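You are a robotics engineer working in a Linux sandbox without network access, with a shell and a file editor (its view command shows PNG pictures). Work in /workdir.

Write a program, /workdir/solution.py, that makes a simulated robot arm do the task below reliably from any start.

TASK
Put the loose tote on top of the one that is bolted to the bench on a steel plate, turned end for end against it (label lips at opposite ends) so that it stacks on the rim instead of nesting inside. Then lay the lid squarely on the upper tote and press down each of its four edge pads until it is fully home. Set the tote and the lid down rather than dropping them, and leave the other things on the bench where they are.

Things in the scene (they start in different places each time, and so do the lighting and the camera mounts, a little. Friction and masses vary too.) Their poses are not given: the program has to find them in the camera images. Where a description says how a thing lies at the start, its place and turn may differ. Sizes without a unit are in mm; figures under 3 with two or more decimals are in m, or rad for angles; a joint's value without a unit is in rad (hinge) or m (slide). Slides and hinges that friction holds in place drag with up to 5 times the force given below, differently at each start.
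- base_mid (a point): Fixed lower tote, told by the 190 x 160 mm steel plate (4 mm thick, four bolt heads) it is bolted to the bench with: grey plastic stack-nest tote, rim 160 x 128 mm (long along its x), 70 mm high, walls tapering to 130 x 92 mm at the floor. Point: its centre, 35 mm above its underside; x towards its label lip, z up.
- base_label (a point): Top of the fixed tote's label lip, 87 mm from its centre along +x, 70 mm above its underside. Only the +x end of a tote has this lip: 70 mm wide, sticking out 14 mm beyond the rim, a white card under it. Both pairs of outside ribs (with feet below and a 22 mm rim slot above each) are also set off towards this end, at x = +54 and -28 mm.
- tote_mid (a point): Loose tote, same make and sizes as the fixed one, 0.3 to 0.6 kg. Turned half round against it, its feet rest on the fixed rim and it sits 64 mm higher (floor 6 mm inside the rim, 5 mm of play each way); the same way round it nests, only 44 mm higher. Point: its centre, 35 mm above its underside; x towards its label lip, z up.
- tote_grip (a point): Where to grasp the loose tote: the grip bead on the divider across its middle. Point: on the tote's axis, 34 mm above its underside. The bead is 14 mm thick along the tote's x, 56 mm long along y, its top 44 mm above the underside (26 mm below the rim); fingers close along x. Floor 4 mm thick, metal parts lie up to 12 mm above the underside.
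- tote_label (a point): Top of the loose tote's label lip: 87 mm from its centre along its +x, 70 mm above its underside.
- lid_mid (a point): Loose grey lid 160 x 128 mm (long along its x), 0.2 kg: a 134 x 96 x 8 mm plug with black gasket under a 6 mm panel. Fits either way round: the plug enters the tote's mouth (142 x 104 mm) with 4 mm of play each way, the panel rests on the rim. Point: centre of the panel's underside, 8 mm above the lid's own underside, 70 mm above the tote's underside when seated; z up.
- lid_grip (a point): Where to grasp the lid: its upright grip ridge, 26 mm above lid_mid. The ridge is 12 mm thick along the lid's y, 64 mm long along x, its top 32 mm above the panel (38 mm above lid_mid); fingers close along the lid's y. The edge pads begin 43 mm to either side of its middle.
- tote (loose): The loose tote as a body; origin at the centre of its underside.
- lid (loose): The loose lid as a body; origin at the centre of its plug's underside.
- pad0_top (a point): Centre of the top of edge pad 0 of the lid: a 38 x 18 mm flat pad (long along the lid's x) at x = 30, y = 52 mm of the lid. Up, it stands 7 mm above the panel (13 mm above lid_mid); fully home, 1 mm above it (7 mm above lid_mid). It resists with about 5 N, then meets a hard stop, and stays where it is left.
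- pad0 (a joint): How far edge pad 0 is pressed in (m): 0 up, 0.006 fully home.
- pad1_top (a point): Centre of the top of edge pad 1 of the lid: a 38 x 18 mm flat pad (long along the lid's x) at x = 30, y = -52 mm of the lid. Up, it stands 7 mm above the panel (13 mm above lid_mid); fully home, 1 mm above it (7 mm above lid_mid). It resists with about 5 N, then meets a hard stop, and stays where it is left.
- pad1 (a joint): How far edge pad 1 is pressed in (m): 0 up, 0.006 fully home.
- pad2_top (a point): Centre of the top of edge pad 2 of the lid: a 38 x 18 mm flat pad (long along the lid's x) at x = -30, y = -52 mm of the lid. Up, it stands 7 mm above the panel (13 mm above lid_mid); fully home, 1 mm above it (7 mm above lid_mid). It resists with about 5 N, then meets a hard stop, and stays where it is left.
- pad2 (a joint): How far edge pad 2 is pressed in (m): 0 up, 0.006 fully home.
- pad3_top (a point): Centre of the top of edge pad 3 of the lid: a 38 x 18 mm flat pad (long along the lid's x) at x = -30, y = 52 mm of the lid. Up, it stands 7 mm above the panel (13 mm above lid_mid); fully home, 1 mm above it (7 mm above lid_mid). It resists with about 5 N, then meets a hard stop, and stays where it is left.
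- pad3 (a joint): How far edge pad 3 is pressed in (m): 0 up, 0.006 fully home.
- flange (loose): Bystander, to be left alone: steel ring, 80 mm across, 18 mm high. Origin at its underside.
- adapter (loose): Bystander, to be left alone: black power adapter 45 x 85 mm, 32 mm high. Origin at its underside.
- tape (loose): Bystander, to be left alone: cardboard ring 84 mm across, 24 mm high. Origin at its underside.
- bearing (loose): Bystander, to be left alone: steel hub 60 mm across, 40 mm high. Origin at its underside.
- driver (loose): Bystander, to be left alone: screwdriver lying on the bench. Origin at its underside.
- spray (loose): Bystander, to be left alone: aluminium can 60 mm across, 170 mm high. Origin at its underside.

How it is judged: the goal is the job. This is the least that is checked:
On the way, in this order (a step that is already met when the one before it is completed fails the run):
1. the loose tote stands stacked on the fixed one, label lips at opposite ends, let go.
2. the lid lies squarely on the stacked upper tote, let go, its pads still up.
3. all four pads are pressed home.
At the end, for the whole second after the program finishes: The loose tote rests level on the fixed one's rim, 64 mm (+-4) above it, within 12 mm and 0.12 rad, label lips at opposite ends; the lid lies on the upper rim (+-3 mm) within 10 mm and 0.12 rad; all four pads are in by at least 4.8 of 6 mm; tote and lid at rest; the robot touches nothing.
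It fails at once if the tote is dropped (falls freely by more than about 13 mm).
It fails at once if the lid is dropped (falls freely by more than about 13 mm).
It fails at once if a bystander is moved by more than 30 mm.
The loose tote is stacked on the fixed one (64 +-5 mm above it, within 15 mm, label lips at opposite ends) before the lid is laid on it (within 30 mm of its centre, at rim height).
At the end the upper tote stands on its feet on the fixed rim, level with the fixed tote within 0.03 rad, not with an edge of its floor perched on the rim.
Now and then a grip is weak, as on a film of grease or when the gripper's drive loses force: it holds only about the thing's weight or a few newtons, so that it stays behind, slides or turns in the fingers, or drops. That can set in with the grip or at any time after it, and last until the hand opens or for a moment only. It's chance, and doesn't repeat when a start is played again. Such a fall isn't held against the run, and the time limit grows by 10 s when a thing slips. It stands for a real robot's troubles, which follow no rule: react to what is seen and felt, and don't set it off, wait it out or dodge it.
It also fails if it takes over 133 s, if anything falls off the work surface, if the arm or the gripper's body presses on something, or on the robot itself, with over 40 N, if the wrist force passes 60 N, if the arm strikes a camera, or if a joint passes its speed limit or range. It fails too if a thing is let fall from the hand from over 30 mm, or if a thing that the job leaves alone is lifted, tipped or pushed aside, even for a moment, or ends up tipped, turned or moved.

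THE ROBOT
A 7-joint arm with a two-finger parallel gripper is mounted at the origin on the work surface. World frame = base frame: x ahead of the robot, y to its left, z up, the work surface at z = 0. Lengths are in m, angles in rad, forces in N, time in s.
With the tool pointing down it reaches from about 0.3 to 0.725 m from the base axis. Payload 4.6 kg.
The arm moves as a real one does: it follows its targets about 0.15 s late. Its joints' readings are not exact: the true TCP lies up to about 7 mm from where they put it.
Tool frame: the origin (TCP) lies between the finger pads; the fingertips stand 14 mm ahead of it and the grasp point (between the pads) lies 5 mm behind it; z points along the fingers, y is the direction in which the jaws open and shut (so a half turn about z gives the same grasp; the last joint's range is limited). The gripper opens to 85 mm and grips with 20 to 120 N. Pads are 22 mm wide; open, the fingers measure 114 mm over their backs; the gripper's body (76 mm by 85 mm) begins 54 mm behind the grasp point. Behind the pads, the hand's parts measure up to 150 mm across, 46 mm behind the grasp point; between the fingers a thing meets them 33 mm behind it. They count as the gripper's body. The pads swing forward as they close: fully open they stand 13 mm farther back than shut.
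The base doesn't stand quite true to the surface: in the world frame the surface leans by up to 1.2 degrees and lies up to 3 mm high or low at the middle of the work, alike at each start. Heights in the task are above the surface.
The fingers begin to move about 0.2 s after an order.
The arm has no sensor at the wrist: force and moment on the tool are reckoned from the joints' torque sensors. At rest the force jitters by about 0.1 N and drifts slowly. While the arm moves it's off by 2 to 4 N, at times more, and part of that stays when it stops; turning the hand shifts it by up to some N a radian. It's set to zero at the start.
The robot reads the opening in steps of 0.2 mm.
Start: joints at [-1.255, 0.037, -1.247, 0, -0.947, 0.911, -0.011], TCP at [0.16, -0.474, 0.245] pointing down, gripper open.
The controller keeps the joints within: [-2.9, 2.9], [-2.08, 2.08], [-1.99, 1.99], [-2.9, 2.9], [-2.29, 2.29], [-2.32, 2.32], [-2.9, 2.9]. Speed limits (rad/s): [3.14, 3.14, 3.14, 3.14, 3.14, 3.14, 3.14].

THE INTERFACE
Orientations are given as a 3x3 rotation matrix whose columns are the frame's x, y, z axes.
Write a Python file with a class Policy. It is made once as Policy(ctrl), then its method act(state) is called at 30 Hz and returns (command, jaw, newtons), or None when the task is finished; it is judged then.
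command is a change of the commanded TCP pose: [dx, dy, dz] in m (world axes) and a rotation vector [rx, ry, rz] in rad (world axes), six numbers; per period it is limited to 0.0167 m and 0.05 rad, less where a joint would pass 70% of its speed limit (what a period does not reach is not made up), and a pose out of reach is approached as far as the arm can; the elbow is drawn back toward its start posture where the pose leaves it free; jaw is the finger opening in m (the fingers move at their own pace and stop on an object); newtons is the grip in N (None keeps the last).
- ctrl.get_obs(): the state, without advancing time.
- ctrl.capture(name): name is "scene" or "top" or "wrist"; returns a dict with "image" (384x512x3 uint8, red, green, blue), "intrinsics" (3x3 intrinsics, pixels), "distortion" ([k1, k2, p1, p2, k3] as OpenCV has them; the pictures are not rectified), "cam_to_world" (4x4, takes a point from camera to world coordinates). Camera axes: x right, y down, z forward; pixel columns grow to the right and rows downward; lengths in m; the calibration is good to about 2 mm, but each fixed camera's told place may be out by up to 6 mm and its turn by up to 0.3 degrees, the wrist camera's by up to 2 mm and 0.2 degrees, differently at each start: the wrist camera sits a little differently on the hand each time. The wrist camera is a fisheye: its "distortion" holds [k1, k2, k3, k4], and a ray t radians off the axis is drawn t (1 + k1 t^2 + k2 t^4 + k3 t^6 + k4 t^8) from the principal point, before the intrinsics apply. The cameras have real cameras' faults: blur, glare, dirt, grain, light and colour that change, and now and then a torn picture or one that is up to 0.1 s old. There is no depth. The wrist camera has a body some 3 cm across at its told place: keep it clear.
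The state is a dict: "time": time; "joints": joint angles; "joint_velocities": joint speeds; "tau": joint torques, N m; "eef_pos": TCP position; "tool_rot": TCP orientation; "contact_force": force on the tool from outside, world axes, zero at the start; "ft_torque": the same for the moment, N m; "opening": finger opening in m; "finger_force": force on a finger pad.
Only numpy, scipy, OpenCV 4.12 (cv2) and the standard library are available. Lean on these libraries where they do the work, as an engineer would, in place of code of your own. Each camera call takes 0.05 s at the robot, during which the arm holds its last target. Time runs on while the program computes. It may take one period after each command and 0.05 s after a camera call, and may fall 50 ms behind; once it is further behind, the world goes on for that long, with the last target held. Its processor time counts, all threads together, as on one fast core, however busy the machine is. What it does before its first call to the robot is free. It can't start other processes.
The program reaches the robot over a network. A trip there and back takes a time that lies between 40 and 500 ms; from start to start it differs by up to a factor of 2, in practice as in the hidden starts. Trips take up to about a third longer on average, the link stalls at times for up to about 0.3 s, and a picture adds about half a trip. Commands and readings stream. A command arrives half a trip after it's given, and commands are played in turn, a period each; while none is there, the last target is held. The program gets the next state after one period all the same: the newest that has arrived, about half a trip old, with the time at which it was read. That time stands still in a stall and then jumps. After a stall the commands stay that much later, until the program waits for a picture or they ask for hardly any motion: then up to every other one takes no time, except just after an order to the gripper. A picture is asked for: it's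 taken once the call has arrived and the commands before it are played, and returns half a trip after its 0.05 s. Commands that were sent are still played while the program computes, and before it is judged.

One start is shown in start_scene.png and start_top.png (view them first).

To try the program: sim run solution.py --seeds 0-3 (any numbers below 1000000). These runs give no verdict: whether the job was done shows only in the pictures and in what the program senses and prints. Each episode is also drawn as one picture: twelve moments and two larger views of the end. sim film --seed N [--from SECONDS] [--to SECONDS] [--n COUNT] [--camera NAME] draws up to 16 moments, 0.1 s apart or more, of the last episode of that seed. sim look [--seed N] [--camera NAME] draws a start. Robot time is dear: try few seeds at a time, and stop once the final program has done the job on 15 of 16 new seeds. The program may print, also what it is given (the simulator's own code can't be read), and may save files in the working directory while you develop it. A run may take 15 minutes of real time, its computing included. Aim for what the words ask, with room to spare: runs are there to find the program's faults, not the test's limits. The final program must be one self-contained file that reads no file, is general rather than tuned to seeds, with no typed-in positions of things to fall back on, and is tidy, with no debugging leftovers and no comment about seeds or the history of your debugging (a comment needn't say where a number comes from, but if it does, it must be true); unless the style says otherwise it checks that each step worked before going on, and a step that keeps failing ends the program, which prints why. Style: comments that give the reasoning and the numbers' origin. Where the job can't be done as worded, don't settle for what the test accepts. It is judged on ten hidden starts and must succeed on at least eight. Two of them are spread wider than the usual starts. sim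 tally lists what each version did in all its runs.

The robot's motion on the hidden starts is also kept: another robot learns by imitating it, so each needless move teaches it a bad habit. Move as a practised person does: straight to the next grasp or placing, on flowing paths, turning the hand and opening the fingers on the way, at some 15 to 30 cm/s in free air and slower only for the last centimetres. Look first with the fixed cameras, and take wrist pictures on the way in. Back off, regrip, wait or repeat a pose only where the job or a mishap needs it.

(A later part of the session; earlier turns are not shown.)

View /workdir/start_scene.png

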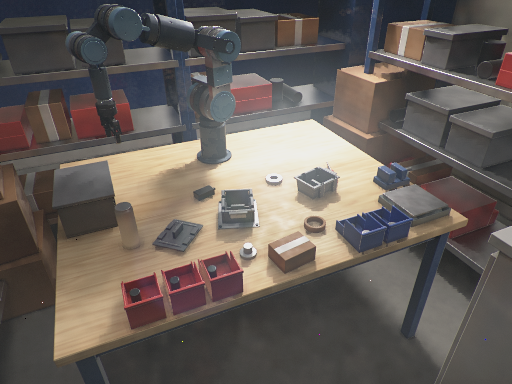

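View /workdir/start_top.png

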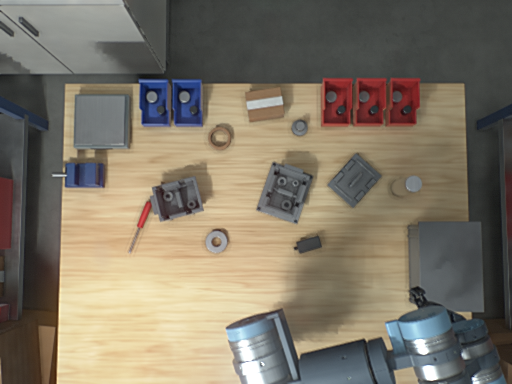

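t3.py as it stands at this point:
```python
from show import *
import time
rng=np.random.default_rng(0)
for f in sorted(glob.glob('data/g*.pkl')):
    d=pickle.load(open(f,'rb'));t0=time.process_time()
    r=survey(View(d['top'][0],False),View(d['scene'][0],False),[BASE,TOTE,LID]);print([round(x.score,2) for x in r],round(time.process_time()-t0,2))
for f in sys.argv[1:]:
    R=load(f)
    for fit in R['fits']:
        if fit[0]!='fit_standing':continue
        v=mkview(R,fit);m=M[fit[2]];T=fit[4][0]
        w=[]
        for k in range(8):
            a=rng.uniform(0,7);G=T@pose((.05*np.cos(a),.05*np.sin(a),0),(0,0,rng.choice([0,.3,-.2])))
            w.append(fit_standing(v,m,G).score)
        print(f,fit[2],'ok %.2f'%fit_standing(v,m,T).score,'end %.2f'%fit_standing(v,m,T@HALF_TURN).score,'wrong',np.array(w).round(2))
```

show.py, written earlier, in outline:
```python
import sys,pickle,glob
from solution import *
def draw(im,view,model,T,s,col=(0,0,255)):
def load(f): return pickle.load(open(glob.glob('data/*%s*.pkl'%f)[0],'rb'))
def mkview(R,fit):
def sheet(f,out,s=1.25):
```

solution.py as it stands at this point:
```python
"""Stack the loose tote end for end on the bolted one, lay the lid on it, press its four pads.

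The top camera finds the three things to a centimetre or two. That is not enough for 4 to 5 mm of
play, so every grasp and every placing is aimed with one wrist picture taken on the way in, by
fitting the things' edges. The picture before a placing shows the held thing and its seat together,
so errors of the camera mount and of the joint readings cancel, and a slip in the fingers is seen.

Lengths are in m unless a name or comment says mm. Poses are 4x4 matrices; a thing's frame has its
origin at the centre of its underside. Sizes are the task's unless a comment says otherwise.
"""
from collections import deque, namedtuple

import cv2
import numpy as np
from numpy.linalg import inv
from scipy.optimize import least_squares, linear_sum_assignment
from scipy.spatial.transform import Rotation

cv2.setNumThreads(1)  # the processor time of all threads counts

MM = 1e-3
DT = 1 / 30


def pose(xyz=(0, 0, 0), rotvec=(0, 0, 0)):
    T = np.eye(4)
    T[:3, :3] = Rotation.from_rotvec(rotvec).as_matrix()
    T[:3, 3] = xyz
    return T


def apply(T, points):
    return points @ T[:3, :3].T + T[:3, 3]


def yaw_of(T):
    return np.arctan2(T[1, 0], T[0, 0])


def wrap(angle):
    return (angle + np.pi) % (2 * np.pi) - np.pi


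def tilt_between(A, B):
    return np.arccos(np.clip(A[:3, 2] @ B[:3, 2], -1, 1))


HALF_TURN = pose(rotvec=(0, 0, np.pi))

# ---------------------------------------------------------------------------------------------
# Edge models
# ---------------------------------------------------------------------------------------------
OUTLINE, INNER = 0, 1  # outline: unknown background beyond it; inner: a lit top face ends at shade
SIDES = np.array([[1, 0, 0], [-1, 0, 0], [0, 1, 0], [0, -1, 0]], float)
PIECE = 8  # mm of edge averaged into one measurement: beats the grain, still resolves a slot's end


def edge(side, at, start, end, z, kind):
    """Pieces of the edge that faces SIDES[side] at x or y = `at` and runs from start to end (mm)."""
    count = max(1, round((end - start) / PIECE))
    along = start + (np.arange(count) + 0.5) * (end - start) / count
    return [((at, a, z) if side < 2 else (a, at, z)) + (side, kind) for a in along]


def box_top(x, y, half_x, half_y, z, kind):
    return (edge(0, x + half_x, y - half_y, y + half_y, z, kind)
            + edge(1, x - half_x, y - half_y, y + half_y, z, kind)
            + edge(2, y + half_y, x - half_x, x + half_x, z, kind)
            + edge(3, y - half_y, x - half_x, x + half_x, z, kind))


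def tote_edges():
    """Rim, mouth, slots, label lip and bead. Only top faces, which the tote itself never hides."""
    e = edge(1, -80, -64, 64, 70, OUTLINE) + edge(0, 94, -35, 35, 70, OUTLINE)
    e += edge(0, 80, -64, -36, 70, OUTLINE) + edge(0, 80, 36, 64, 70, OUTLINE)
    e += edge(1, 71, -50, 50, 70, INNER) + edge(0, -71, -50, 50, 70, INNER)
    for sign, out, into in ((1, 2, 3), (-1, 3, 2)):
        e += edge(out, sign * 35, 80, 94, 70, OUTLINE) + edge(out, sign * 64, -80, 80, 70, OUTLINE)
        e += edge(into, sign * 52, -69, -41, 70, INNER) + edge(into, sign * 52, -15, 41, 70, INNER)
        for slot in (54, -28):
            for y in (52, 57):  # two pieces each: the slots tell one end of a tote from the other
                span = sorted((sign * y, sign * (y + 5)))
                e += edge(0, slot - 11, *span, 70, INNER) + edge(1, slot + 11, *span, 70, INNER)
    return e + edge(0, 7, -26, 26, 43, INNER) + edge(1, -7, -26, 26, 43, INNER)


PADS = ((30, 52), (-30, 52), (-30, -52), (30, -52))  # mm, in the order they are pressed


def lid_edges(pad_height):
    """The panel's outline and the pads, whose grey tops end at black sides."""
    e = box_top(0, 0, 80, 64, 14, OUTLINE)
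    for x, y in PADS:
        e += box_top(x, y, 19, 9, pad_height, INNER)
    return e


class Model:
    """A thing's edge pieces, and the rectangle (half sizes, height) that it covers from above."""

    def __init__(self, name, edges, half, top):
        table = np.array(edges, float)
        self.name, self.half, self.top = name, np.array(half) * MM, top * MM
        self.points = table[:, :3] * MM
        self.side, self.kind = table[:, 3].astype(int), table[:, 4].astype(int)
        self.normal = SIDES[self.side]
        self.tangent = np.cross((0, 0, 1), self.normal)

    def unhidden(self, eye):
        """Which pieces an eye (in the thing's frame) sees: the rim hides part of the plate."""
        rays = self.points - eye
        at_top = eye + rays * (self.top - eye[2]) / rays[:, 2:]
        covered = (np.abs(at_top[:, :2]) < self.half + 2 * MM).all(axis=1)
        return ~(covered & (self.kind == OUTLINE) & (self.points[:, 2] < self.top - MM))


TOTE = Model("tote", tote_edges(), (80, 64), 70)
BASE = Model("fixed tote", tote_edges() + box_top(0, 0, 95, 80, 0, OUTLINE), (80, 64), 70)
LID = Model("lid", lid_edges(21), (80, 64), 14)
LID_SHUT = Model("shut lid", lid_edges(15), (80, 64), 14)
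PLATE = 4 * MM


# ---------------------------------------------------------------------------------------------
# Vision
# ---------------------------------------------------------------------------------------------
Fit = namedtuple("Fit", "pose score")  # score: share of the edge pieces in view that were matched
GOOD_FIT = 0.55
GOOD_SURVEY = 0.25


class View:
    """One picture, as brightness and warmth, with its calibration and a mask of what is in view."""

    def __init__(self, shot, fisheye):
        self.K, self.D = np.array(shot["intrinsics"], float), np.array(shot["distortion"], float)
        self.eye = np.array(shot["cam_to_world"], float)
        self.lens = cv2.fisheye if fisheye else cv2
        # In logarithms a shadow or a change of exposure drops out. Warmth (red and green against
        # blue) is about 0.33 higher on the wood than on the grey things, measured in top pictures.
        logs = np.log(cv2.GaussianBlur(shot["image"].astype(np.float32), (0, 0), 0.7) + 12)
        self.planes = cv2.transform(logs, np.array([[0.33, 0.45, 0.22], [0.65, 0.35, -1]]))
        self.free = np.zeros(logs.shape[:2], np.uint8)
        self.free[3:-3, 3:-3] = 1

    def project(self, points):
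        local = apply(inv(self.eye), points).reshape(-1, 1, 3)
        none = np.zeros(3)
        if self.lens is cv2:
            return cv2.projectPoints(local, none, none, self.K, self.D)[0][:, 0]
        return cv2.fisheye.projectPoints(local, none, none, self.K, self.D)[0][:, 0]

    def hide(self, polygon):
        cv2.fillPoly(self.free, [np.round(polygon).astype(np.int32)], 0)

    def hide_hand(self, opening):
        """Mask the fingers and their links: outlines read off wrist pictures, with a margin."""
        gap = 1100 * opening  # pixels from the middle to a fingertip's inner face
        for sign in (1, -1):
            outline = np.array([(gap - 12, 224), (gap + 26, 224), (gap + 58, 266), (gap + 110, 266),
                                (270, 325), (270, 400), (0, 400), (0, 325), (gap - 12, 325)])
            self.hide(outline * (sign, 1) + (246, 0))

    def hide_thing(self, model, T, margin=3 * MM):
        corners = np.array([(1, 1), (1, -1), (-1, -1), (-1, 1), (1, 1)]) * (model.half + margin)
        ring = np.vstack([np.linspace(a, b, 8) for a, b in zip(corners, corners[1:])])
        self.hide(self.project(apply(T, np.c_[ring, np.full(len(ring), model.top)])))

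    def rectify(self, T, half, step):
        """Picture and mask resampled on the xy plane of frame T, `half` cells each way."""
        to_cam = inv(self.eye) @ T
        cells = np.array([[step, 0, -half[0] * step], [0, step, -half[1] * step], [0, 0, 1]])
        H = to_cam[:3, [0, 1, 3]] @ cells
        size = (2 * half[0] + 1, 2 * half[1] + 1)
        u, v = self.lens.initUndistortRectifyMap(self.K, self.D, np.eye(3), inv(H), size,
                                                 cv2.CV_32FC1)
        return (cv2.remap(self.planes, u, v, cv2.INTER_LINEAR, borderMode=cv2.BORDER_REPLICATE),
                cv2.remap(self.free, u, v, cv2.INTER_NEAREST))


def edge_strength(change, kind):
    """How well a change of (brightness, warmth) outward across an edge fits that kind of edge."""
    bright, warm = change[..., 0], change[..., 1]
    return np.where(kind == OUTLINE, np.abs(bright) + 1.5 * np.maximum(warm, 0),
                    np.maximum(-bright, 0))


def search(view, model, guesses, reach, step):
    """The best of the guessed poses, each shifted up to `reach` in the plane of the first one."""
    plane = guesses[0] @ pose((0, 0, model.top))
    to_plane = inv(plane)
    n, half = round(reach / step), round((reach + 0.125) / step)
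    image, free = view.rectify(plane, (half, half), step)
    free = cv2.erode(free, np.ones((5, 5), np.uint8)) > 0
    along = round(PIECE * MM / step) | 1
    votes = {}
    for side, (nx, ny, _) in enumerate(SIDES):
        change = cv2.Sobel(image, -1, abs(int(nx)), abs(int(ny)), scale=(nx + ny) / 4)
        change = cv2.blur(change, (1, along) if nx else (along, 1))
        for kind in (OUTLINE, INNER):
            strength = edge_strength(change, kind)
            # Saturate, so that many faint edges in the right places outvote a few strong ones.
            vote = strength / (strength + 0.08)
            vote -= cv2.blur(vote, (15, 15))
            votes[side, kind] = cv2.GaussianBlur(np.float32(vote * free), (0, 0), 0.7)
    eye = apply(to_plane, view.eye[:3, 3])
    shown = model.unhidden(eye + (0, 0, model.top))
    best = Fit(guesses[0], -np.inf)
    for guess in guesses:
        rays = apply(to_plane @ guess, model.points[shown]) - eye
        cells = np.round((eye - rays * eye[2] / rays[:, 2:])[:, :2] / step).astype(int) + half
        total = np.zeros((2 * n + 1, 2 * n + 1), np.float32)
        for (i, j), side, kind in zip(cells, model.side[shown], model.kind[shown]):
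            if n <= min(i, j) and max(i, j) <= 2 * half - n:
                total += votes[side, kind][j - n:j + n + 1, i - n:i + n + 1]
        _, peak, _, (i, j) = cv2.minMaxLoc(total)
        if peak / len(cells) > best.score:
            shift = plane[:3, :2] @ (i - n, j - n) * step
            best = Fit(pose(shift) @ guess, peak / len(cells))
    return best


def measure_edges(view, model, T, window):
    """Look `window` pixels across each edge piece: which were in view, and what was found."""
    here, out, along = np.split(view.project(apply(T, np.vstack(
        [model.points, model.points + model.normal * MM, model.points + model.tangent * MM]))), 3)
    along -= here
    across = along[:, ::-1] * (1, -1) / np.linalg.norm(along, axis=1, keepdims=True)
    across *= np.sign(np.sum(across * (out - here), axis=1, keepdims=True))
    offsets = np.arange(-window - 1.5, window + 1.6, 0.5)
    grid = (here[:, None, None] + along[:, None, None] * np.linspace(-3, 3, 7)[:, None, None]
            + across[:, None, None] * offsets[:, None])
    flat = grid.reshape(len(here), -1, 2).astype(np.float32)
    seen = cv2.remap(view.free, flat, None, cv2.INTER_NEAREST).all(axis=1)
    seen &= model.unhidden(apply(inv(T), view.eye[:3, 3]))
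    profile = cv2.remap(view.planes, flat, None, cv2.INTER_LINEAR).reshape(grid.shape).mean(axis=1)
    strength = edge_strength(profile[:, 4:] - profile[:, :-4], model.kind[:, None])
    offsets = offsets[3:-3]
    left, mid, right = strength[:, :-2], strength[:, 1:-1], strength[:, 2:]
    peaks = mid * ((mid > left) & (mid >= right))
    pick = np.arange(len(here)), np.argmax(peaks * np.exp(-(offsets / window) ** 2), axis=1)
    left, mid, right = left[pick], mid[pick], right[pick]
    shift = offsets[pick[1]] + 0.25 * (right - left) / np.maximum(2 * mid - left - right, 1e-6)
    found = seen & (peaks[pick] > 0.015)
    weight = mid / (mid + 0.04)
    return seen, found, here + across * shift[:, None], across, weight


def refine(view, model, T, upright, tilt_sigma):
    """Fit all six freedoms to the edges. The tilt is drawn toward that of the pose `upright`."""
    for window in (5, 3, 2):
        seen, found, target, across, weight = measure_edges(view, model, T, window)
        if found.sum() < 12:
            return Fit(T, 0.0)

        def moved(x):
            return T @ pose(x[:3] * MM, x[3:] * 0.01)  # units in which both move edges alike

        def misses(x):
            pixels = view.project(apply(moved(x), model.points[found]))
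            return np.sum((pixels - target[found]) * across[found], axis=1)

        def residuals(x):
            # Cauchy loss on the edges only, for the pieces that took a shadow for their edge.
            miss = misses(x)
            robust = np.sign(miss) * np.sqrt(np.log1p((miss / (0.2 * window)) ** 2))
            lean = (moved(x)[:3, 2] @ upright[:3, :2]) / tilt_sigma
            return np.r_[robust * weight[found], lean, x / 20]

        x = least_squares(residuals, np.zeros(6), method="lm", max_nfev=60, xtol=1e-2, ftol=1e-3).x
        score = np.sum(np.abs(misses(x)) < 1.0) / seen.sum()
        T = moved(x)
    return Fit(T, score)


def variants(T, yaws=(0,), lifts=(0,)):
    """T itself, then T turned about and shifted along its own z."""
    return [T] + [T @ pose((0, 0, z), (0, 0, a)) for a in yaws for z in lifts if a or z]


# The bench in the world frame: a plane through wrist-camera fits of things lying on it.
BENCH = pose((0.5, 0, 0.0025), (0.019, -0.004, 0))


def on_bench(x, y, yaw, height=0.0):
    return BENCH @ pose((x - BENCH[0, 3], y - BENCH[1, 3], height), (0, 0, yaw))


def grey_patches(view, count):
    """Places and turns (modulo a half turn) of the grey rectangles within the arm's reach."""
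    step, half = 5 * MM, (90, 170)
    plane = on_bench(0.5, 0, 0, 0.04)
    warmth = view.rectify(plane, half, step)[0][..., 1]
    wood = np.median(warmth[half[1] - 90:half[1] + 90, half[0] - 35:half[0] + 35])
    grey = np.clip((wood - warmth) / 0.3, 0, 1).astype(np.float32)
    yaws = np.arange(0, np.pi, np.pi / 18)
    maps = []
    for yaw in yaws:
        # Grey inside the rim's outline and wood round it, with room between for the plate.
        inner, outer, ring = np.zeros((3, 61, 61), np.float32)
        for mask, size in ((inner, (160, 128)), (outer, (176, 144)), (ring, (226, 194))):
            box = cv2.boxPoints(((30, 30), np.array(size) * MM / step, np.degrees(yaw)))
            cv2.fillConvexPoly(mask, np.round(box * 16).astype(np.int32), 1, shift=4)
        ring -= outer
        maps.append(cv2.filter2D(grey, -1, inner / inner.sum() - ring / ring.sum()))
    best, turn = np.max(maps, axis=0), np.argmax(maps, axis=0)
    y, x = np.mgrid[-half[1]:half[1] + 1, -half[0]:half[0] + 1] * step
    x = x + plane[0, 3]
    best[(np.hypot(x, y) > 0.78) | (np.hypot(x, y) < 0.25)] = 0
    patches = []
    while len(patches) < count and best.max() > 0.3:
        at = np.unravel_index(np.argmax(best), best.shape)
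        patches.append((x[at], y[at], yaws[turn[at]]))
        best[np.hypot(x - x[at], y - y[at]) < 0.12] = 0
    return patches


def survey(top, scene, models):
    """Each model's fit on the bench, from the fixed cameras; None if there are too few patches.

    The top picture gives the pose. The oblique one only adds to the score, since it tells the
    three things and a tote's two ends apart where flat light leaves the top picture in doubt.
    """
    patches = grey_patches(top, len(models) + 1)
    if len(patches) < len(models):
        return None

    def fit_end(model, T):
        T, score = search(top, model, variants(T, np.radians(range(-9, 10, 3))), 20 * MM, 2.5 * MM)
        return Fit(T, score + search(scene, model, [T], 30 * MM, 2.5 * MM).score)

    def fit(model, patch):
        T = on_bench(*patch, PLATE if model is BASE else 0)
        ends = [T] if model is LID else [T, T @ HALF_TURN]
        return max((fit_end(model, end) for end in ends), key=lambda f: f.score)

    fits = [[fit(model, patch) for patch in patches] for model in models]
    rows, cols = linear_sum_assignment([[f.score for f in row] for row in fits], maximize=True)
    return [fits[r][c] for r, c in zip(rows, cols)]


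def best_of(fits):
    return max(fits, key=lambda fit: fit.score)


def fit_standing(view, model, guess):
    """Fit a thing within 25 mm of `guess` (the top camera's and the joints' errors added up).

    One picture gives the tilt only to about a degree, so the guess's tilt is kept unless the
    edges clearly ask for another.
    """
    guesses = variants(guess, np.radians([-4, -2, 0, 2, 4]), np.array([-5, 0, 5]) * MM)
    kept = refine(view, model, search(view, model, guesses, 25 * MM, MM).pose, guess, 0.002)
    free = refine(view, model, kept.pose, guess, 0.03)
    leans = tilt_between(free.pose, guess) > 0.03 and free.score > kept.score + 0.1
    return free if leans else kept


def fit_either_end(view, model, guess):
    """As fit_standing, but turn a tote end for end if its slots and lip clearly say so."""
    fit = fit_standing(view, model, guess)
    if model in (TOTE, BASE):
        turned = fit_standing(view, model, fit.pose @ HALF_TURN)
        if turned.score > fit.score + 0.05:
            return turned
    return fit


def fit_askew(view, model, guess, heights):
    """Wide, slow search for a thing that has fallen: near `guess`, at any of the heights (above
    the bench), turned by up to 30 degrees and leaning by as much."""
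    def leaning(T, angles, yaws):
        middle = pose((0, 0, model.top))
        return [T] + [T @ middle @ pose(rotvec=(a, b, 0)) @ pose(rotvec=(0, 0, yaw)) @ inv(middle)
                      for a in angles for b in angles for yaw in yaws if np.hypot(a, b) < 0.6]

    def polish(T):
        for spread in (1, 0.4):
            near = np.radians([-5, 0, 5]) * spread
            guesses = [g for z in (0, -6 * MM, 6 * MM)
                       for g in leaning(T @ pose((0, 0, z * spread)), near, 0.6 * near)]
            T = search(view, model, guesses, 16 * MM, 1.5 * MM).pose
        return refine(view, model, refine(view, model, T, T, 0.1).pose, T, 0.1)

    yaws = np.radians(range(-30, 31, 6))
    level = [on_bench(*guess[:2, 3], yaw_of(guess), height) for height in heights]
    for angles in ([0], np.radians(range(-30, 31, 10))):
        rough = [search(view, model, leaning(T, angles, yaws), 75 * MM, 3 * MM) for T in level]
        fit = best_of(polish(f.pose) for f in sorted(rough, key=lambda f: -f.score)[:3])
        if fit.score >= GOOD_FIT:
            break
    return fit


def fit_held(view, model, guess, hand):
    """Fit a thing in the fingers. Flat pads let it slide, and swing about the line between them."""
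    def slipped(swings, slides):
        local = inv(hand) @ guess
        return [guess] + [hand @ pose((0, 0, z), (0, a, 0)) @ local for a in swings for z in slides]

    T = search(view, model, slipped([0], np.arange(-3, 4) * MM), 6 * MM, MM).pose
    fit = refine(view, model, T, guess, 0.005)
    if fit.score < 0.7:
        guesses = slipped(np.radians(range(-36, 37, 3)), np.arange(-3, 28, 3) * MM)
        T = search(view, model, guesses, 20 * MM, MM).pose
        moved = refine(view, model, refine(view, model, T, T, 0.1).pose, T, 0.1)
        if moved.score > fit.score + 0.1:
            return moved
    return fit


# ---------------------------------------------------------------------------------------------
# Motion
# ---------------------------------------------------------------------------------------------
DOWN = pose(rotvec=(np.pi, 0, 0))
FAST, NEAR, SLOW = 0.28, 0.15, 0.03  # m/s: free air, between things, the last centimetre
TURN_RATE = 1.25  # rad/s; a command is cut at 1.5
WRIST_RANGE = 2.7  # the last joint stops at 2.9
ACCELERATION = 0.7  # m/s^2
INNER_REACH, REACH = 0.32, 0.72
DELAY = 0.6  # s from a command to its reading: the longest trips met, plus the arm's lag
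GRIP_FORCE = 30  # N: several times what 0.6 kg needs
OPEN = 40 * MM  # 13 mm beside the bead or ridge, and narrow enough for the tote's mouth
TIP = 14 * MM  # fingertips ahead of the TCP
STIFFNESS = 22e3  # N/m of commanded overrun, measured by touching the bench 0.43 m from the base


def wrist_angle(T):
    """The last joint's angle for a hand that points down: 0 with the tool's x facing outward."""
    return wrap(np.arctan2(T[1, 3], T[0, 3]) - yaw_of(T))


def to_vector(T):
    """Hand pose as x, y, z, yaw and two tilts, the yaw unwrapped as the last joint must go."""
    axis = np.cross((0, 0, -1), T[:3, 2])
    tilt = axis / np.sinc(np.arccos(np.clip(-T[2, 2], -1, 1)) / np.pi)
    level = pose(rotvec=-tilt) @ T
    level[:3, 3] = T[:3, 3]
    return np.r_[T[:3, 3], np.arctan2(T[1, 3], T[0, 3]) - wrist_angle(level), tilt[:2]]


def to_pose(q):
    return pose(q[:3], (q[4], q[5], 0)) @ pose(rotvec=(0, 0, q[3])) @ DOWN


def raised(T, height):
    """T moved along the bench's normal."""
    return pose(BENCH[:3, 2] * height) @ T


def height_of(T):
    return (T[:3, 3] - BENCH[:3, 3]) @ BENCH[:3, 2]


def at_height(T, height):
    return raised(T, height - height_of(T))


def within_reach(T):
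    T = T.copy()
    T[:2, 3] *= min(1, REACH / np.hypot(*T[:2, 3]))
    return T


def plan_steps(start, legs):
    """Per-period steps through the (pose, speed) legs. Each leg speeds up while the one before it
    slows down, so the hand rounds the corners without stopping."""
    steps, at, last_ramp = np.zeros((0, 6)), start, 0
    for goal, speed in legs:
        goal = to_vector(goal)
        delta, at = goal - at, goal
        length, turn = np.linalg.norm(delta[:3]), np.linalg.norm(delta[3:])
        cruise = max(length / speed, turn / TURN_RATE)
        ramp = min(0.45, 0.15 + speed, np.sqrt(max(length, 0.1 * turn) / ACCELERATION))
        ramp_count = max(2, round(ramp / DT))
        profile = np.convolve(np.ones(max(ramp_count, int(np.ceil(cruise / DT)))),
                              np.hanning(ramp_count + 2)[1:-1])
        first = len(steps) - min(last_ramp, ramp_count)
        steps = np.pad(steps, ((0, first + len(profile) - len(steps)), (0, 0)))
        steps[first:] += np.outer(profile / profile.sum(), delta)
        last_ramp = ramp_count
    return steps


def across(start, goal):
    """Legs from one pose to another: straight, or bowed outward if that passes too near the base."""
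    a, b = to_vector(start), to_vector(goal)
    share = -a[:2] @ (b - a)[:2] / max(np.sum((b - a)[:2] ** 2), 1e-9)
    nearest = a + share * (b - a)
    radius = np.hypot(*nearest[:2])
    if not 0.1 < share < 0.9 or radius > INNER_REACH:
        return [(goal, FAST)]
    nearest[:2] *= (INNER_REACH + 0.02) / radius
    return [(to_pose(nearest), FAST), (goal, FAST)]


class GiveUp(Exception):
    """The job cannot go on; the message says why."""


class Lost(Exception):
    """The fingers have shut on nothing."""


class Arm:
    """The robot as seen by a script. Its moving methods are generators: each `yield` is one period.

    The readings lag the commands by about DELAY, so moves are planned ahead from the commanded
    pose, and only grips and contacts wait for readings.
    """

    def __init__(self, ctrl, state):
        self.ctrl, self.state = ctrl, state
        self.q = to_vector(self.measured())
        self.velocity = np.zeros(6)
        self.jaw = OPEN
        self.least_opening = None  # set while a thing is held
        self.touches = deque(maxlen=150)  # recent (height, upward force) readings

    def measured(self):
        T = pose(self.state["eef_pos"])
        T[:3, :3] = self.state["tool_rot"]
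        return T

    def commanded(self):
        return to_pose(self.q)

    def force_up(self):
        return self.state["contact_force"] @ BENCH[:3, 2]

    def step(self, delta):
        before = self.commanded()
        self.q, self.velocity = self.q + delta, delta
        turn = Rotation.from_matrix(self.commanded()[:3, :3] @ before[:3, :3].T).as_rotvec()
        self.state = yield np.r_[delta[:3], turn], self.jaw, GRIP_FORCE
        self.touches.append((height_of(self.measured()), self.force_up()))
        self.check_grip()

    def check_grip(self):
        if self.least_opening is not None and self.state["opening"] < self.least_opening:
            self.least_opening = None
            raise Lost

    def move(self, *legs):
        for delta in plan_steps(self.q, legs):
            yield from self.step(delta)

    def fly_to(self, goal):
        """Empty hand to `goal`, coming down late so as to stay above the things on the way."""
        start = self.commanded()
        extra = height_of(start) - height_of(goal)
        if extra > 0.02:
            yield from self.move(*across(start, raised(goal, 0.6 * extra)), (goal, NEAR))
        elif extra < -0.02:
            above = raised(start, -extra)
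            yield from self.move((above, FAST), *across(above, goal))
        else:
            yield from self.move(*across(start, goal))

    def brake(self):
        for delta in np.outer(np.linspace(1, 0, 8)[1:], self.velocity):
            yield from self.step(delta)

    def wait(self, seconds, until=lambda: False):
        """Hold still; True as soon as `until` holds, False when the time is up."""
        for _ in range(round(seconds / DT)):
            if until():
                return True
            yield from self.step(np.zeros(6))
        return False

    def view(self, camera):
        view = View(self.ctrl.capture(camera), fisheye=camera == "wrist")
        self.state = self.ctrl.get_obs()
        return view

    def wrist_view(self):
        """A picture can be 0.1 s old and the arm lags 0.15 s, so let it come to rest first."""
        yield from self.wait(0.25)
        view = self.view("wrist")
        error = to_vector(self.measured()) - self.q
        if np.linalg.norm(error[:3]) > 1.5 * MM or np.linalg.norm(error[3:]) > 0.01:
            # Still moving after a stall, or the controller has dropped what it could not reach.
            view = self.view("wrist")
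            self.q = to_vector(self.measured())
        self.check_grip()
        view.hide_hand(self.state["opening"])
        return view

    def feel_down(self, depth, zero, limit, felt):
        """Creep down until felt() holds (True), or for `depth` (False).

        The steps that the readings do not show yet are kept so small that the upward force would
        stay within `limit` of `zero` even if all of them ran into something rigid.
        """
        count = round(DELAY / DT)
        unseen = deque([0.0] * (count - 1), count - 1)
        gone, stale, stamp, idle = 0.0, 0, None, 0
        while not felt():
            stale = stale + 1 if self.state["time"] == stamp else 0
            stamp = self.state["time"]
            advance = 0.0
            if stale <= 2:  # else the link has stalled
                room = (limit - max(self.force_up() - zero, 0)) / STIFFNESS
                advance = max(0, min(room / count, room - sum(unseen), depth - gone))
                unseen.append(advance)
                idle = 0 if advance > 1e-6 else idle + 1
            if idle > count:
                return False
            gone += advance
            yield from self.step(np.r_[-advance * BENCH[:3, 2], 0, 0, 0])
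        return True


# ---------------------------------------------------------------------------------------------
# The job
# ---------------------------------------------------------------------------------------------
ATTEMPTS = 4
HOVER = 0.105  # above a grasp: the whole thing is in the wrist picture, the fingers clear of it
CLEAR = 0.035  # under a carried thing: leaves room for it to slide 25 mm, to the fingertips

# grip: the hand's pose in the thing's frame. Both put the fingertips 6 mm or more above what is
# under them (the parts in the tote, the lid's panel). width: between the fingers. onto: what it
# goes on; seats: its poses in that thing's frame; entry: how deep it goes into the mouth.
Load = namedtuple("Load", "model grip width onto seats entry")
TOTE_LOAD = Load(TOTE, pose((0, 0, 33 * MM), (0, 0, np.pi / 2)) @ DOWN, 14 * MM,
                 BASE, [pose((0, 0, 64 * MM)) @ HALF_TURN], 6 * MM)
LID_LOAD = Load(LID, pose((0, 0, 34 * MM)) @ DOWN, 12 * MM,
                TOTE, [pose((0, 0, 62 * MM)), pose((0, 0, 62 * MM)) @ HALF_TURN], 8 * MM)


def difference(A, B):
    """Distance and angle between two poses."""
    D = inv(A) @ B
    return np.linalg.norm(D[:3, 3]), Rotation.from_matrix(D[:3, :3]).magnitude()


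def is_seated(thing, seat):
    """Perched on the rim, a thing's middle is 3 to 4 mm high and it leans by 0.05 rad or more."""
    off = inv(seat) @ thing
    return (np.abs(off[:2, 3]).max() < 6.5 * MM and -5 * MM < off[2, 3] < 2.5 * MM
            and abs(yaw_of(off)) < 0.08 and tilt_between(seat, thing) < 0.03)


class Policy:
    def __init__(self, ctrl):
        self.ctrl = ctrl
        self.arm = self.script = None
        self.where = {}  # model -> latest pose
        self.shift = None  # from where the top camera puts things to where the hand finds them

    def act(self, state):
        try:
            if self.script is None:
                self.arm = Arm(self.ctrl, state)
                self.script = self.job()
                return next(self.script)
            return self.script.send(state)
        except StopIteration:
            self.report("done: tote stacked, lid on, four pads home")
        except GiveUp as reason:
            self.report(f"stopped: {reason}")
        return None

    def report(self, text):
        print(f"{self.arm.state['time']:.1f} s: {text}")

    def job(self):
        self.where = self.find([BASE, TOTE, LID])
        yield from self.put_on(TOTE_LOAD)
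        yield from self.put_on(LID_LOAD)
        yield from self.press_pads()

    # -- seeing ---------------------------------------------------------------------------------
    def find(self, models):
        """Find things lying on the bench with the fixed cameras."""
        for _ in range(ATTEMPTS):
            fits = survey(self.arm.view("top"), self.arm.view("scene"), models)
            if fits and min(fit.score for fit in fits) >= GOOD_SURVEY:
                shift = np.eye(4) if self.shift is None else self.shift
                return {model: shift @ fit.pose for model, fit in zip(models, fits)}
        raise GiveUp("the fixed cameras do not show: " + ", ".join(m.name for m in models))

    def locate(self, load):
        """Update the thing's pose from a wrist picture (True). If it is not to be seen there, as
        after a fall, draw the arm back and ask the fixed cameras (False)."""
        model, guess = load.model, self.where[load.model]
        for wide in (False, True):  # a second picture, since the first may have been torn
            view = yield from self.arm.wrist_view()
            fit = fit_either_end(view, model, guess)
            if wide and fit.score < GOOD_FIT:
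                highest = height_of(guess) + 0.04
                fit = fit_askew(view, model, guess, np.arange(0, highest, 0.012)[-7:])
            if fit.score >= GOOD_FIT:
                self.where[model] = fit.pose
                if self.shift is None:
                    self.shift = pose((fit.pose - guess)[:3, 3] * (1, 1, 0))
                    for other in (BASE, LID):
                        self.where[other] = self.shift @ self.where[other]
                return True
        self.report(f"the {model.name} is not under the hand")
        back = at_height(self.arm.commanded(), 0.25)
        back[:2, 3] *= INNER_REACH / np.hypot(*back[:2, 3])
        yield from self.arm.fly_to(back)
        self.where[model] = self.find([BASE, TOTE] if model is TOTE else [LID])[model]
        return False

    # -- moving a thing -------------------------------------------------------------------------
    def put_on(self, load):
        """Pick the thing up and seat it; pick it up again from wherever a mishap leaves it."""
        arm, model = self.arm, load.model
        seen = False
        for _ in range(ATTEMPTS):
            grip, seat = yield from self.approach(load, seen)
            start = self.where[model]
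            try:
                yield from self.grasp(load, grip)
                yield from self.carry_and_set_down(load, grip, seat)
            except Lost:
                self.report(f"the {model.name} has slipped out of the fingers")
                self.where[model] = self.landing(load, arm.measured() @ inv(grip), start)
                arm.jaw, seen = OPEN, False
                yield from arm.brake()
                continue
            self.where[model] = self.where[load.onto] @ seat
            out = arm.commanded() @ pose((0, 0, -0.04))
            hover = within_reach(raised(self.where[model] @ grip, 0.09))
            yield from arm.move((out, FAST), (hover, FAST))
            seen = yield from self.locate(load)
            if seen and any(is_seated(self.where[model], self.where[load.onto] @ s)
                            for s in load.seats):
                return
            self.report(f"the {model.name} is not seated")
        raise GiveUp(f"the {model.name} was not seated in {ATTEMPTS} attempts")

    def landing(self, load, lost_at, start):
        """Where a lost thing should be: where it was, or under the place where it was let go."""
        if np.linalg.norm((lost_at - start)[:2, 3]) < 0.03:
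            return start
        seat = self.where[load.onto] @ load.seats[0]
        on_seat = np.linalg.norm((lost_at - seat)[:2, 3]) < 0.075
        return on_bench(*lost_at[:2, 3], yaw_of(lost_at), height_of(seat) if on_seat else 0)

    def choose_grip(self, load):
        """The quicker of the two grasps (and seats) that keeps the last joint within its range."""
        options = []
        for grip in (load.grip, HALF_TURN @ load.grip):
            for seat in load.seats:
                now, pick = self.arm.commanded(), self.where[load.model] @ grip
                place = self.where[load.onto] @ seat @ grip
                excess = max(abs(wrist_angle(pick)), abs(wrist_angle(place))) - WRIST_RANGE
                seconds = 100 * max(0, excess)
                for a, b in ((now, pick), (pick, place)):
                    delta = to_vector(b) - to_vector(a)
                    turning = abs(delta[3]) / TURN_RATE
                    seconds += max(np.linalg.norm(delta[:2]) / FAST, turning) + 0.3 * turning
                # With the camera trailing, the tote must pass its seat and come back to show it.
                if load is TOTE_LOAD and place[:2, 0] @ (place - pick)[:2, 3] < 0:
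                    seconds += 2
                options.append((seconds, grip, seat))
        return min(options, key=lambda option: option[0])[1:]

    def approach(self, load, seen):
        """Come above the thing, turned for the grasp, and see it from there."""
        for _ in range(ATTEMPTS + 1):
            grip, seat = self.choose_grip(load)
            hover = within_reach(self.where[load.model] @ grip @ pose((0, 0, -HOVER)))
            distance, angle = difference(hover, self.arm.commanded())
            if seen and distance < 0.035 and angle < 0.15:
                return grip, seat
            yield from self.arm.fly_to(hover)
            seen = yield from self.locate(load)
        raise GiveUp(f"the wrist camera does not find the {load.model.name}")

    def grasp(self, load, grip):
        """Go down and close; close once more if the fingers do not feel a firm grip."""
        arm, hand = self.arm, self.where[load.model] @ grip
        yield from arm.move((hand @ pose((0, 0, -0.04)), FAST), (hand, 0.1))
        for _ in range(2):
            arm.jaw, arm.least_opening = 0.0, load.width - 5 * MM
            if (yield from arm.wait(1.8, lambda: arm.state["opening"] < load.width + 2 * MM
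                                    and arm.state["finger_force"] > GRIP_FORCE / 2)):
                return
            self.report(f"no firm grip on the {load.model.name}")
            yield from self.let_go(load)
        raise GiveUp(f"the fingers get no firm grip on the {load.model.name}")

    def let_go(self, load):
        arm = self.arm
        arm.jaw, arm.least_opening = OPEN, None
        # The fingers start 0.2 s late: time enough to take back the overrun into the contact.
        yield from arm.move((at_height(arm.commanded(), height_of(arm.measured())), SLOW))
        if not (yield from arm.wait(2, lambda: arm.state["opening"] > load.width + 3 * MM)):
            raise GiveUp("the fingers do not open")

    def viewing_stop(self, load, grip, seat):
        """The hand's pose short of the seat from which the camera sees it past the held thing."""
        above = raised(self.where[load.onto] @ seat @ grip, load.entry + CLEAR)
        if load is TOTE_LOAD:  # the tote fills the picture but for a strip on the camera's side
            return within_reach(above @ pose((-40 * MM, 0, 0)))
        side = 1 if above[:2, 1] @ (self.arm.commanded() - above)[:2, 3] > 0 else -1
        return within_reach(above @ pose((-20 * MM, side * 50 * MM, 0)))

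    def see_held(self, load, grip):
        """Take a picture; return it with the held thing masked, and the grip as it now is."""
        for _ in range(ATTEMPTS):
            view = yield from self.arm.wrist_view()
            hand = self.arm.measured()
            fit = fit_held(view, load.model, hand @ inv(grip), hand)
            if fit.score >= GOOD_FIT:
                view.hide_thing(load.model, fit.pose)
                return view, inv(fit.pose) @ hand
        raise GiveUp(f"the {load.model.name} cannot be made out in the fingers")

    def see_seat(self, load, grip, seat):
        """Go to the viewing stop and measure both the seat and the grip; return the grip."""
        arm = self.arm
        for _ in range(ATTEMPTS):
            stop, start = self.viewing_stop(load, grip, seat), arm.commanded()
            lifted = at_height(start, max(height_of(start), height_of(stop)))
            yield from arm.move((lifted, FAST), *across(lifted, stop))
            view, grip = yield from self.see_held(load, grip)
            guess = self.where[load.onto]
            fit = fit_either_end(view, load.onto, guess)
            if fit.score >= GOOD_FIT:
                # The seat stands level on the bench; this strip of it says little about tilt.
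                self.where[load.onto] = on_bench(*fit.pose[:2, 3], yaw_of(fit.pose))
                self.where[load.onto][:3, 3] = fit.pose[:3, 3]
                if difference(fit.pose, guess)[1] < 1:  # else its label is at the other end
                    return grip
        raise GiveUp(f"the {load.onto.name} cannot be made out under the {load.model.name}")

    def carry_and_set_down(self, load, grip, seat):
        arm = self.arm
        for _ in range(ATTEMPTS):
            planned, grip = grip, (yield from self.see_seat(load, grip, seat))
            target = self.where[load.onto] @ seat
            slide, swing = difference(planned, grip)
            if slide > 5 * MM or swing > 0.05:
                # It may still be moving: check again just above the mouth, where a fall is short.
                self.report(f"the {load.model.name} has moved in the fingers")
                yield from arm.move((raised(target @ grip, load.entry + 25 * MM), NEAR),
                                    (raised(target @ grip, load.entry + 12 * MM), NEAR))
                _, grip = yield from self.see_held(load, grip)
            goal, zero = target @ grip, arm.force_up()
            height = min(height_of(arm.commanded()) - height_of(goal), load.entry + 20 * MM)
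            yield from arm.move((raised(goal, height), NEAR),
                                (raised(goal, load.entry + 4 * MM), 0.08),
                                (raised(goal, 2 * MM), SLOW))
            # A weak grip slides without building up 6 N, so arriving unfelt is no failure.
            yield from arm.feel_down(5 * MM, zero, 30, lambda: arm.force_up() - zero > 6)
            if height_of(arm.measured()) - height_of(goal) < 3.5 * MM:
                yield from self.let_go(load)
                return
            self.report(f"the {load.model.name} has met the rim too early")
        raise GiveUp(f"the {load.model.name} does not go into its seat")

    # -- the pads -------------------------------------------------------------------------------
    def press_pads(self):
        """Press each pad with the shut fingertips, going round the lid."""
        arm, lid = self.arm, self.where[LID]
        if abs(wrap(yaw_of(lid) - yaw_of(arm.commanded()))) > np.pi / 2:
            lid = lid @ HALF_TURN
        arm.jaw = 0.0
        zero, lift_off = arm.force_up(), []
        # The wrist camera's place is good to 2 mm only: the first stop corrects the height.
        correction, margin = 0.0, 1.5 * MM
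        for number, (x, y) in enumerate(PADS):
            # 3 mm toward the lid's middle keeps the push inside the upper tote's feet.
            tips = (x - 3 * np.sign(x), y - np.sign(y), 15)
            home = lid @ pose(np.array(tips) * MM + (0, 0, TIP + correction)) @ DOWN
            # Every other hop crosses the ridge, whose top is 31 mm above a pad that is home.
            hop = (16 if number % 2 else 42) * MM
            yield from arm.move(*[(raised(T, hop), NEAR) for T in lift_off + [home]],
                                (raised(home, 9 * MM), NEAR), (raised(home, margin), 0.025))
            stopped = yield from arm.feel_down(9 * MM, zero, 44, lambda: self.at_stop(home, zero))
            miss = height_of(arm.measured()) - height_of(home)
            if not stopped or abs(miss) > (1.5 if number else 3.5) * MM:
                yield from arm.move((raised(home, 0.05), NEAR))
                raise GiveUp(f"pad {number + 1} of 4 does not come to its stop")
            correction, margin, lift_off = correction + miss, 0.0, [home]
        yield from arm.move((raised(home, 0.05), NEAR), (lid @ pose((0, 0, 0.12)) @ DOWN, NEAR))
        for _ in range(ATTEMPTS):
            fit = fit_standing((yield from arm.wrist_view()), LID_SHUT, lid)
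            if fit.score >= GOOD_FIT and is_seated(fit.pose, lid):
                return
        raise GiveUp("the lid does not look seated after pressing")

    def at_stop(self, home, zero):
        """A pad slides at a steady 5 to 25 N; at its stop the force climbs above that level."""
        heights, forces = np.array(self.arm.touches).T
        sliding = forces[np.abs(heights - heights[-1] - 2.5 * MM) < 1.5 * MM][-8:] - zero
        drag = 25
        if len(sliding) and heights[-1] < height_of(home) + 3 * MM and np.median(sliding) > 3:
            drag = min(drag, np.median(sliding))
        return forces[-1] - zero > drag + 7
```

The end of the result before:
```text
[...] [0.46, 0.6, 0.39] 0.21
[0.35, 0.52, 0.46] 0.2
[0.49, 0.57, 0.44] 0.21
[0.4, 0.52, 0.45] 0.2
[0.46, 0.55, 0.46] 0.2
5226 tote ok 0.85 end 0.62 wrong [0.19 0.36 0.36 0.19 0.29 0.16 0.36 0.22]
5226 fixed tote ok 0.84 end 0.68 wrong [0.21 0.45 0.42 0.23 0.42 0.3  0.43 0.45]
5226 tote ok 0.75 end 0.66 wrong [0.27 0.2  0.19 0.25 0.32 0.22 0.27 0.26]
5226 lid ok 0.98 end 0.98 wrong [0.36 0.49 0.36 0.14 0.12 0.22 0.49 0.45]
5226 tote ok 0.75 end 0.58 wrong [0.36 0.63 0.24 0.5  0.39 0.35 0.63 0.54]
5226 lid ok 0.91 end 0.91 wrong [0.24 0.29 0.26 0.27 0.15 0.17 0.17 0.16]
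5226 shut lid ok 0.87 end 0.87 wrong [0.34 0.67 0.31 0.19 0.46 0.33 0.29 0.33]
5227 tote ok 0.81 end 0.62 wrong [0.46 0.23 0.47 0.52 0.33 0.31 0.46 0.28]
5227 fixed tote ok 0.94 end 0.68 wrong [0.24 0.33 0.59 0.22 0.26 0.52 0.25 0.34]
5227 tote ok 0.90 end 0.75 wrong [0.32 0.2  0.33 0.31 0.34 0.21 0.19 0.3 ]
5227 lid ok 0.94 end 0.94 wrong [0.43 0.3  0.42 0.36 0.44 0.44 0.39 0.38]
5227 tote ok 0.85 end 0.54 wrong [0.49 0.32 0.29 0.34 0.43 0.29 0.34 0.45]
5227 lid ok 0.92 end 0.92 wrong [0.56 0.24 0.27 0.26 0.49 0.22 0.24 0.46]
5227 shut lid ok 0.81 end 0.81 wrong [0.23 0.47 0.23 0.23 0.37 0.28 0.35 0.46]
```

```bash
cd /workdir; python3 - <<'E'
s=open('part1.py').read()
s=s.replace('''        score = np.sum(np.abs(misses(x)) < 1.0) / seen.sum()
        T = moved(x)
    return Fit(T, score)
''','''        found[found] = np.abs(misses(x)) < 1.25
        T = moved(x)
    # A pose shifted along one axis still matches all edges that run that way: rate the worse way.
    ways = (model.side < 2, model.side >= 2)
    return Fit(T, min(np.sum(found & way) / max(np.sum(seen & way), 8) for way in ways))
''')
s=s.replace('''        found[found] = np.abs(misses(x)) < 1.25
''','''        found[found.nonzero()] = np.abs(misses(x)) < 1.25
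''')
open('part1.py','w').write(s)
E
cat part1.py part2.py > solution.py; cat solution.py devtail.py > dev.py
python3 t3.py 5226 5227 | tail -14
cat > t4.py <<'E'
from show import *
import time
rng=np.random.default_rng(0)
for f in sys.argv[1:]:
    R=load(f)
    for fit in R['fits']:
        v=mkview(R,fit);m=M[fit[2]];T=fit[4][0]
        if fit[0]=='fit_held':
            G,hand=fit[3];o=[]
            for sw,sl in ((0,0),(3,2),(0,8),(12,5),(-25,15),(-6,20)):
                G2=hand@inv(pose((0,0,sl*MM),(0,np.radians(sw),0)))@inv(hand)@G
                t0=time.process_time();r=fit_held(v,m,G2,hand);d=difference(r.pose,T)
                o.append('%.2f %.1fmm %.1fd %.2fs'%(r.score,d[0]*1e3,np.degrees(d[1]),time.process_time()-t0))
            print(f,'held',m.name,o)
        elif height_of(T)<0.02 and m is not BASE:
            import solution
            for k in range(2):
                B=solution.BENCH.copy();a=rng.uniform(0,7)
                solution.BENCH=T@pose((0,0,-.03),(.35*np.cos(a),.35*np.sin(a),0)) if k else B
                G=T@pose((.05*np.cos(a),.05*np.sin(a),0),(0,0,.3))
                t0=time.process_time();r=fit_askew(v,m,G,np.arange(0,.07 if k else .04,.012));d=difference(r.pose,T)
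                solution.BENCH=B
                print(f,'askew',m.name,k,'%.2f %.1fmm %.1fd %.2fs'%(r.score,d[0]*1e3,np.degrees(d[1]),time.process_time()-t0))
E
python3 t4.py 5226 5227
```

```text
5226 tote ok 0.84 end 0.64 wrong [0.2  0.27 0.27 0.17 0.35 0.15 0.27 0.18]
5226 fixed tote ok 0.79 end 0.62 wrong [0.19 0.25 0.5  0.21 0.36 0.3  0.37 0.12]
5226 tote ok 0.71 end 0.64 wrong [0.3  0.22 0.22 0.24 0.29 0.24 0.24 0.27]
5226 lid ok 0.98 end 0.98 wrong [0.21 0.26 0.18 0.15 0.07 0.22 0.2  0.43]
5226 tote ok 0.82 end 0.60 wrong [0.32 0.61 0.24 0.5  0.33 0.26 0.57 0.5 ]
5226 lid ok 0.96 end 0.96 wrong [0.28 0.23 0.28 0.25 0.15 0.17 0.17 0.13]
5226 shut lid ok 0.99 end 0.99 wrong [0.3  0.38 0.29 0.22 0.26 0.28 0.29 0.28]
5227 tote ok 0.81 end 0.62 wrong [0.38 0.26 0.45 0.29 0.35 0.37 0.45 0.35]
5227 fixed tote ok 0.90 end 0.63 wrong [0.18 0.36 0.53 0.25 0.36 0.   0.19 0.33]
5227 tote ok 0.83 end 0.75 wrong [0.34 0.14 0.34 0.37 0.21 0.2  0.21 0.3 ]
5227 lid ok 0.98 end 0.98 wrong [0.42 0.21 0.43 0.32 0.21 0.47 0.42 0.29]
5227 tote ok 0.78 end 0.45 wrong [0.25 0.32 0.26 0.42 0.41 0.26 0.36 0.48]
5227 lid ok 0.94 end 0.94 wrong [0.37 0.28 0.28 0.31 0.35 0.21 0.22 0.44]
5227 shut lid ok 0.91 end 0.91 wrong [0.25 0.39 0.22 0.25 0.46 0.24 0.38 0.39]
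5226 askew tote 0 0.84 0.7mm 0.6d 0.62s
5226 askew tote 1 0.84 0.7mm 0.6d 0.40s
5226 held tote ['0.74 0.0mm 0.0d 0.02s', '0.74 0.3mm 0.2d 0.18s', '0.74 0.3mm 0.2d 0.18s', '0.74 0.3mm 0.2d 0.18s', '0.74 0.3mm 0.2d 0.17s', '0.74 0.3mm 0.2d 0.20s']
5226 askew lid 0 1.00 0.1mm 0.6d 0.30s
5226 askew lid 1 0.49 21.4mm 96.7d 1.69s
5226 held lid ['0.76 0.0mm 0.0d 0.02s', '0.83 1.5mm 2.6d 0.02s', '0.76 0.0mm 0.0d 0.02s', '0.76 0.2mm 0.4d 0.17s', '0.76 0.2mm 0.4d 0.16s', '0.76 0.2mm 0.4d 0.16s']
5227 askew tote 0 0.81 0.8mm 0.9d 0.35s
5227 askew tote 1 0.81 0.8mm 0.9d 1.84s
5227 held tote ['0.53 0.1mm 0.6d 0.18s', '0.47 3.9mm 2.9d 0.18s', '0.61 7.3mm 0.3d 0.18s', '0.59 0.6mm 0.3d 0.19s', '0.62 0.4mm 0.9d 0.17s', '0.53 0.0mm 0.0d 0.18s']
5227 askew lid 0 0.95 0.3mm 1.2d 0.39s
5227 askew lid 1 0.62 22.5mm 89.9d 0.51s
5227 held lid ['0.67 0.0mm 0.0d 0.16s', '0.71 2.0mm 2.5d 0.03s', '0.62 0.2mm 0.3d 0.17s', '0.62 0.2mm 0.5d 0.24s', '0.62 0.2mm 0.4d 0.21s', '0.62 0.2mm 0.4d 0.17s']
```

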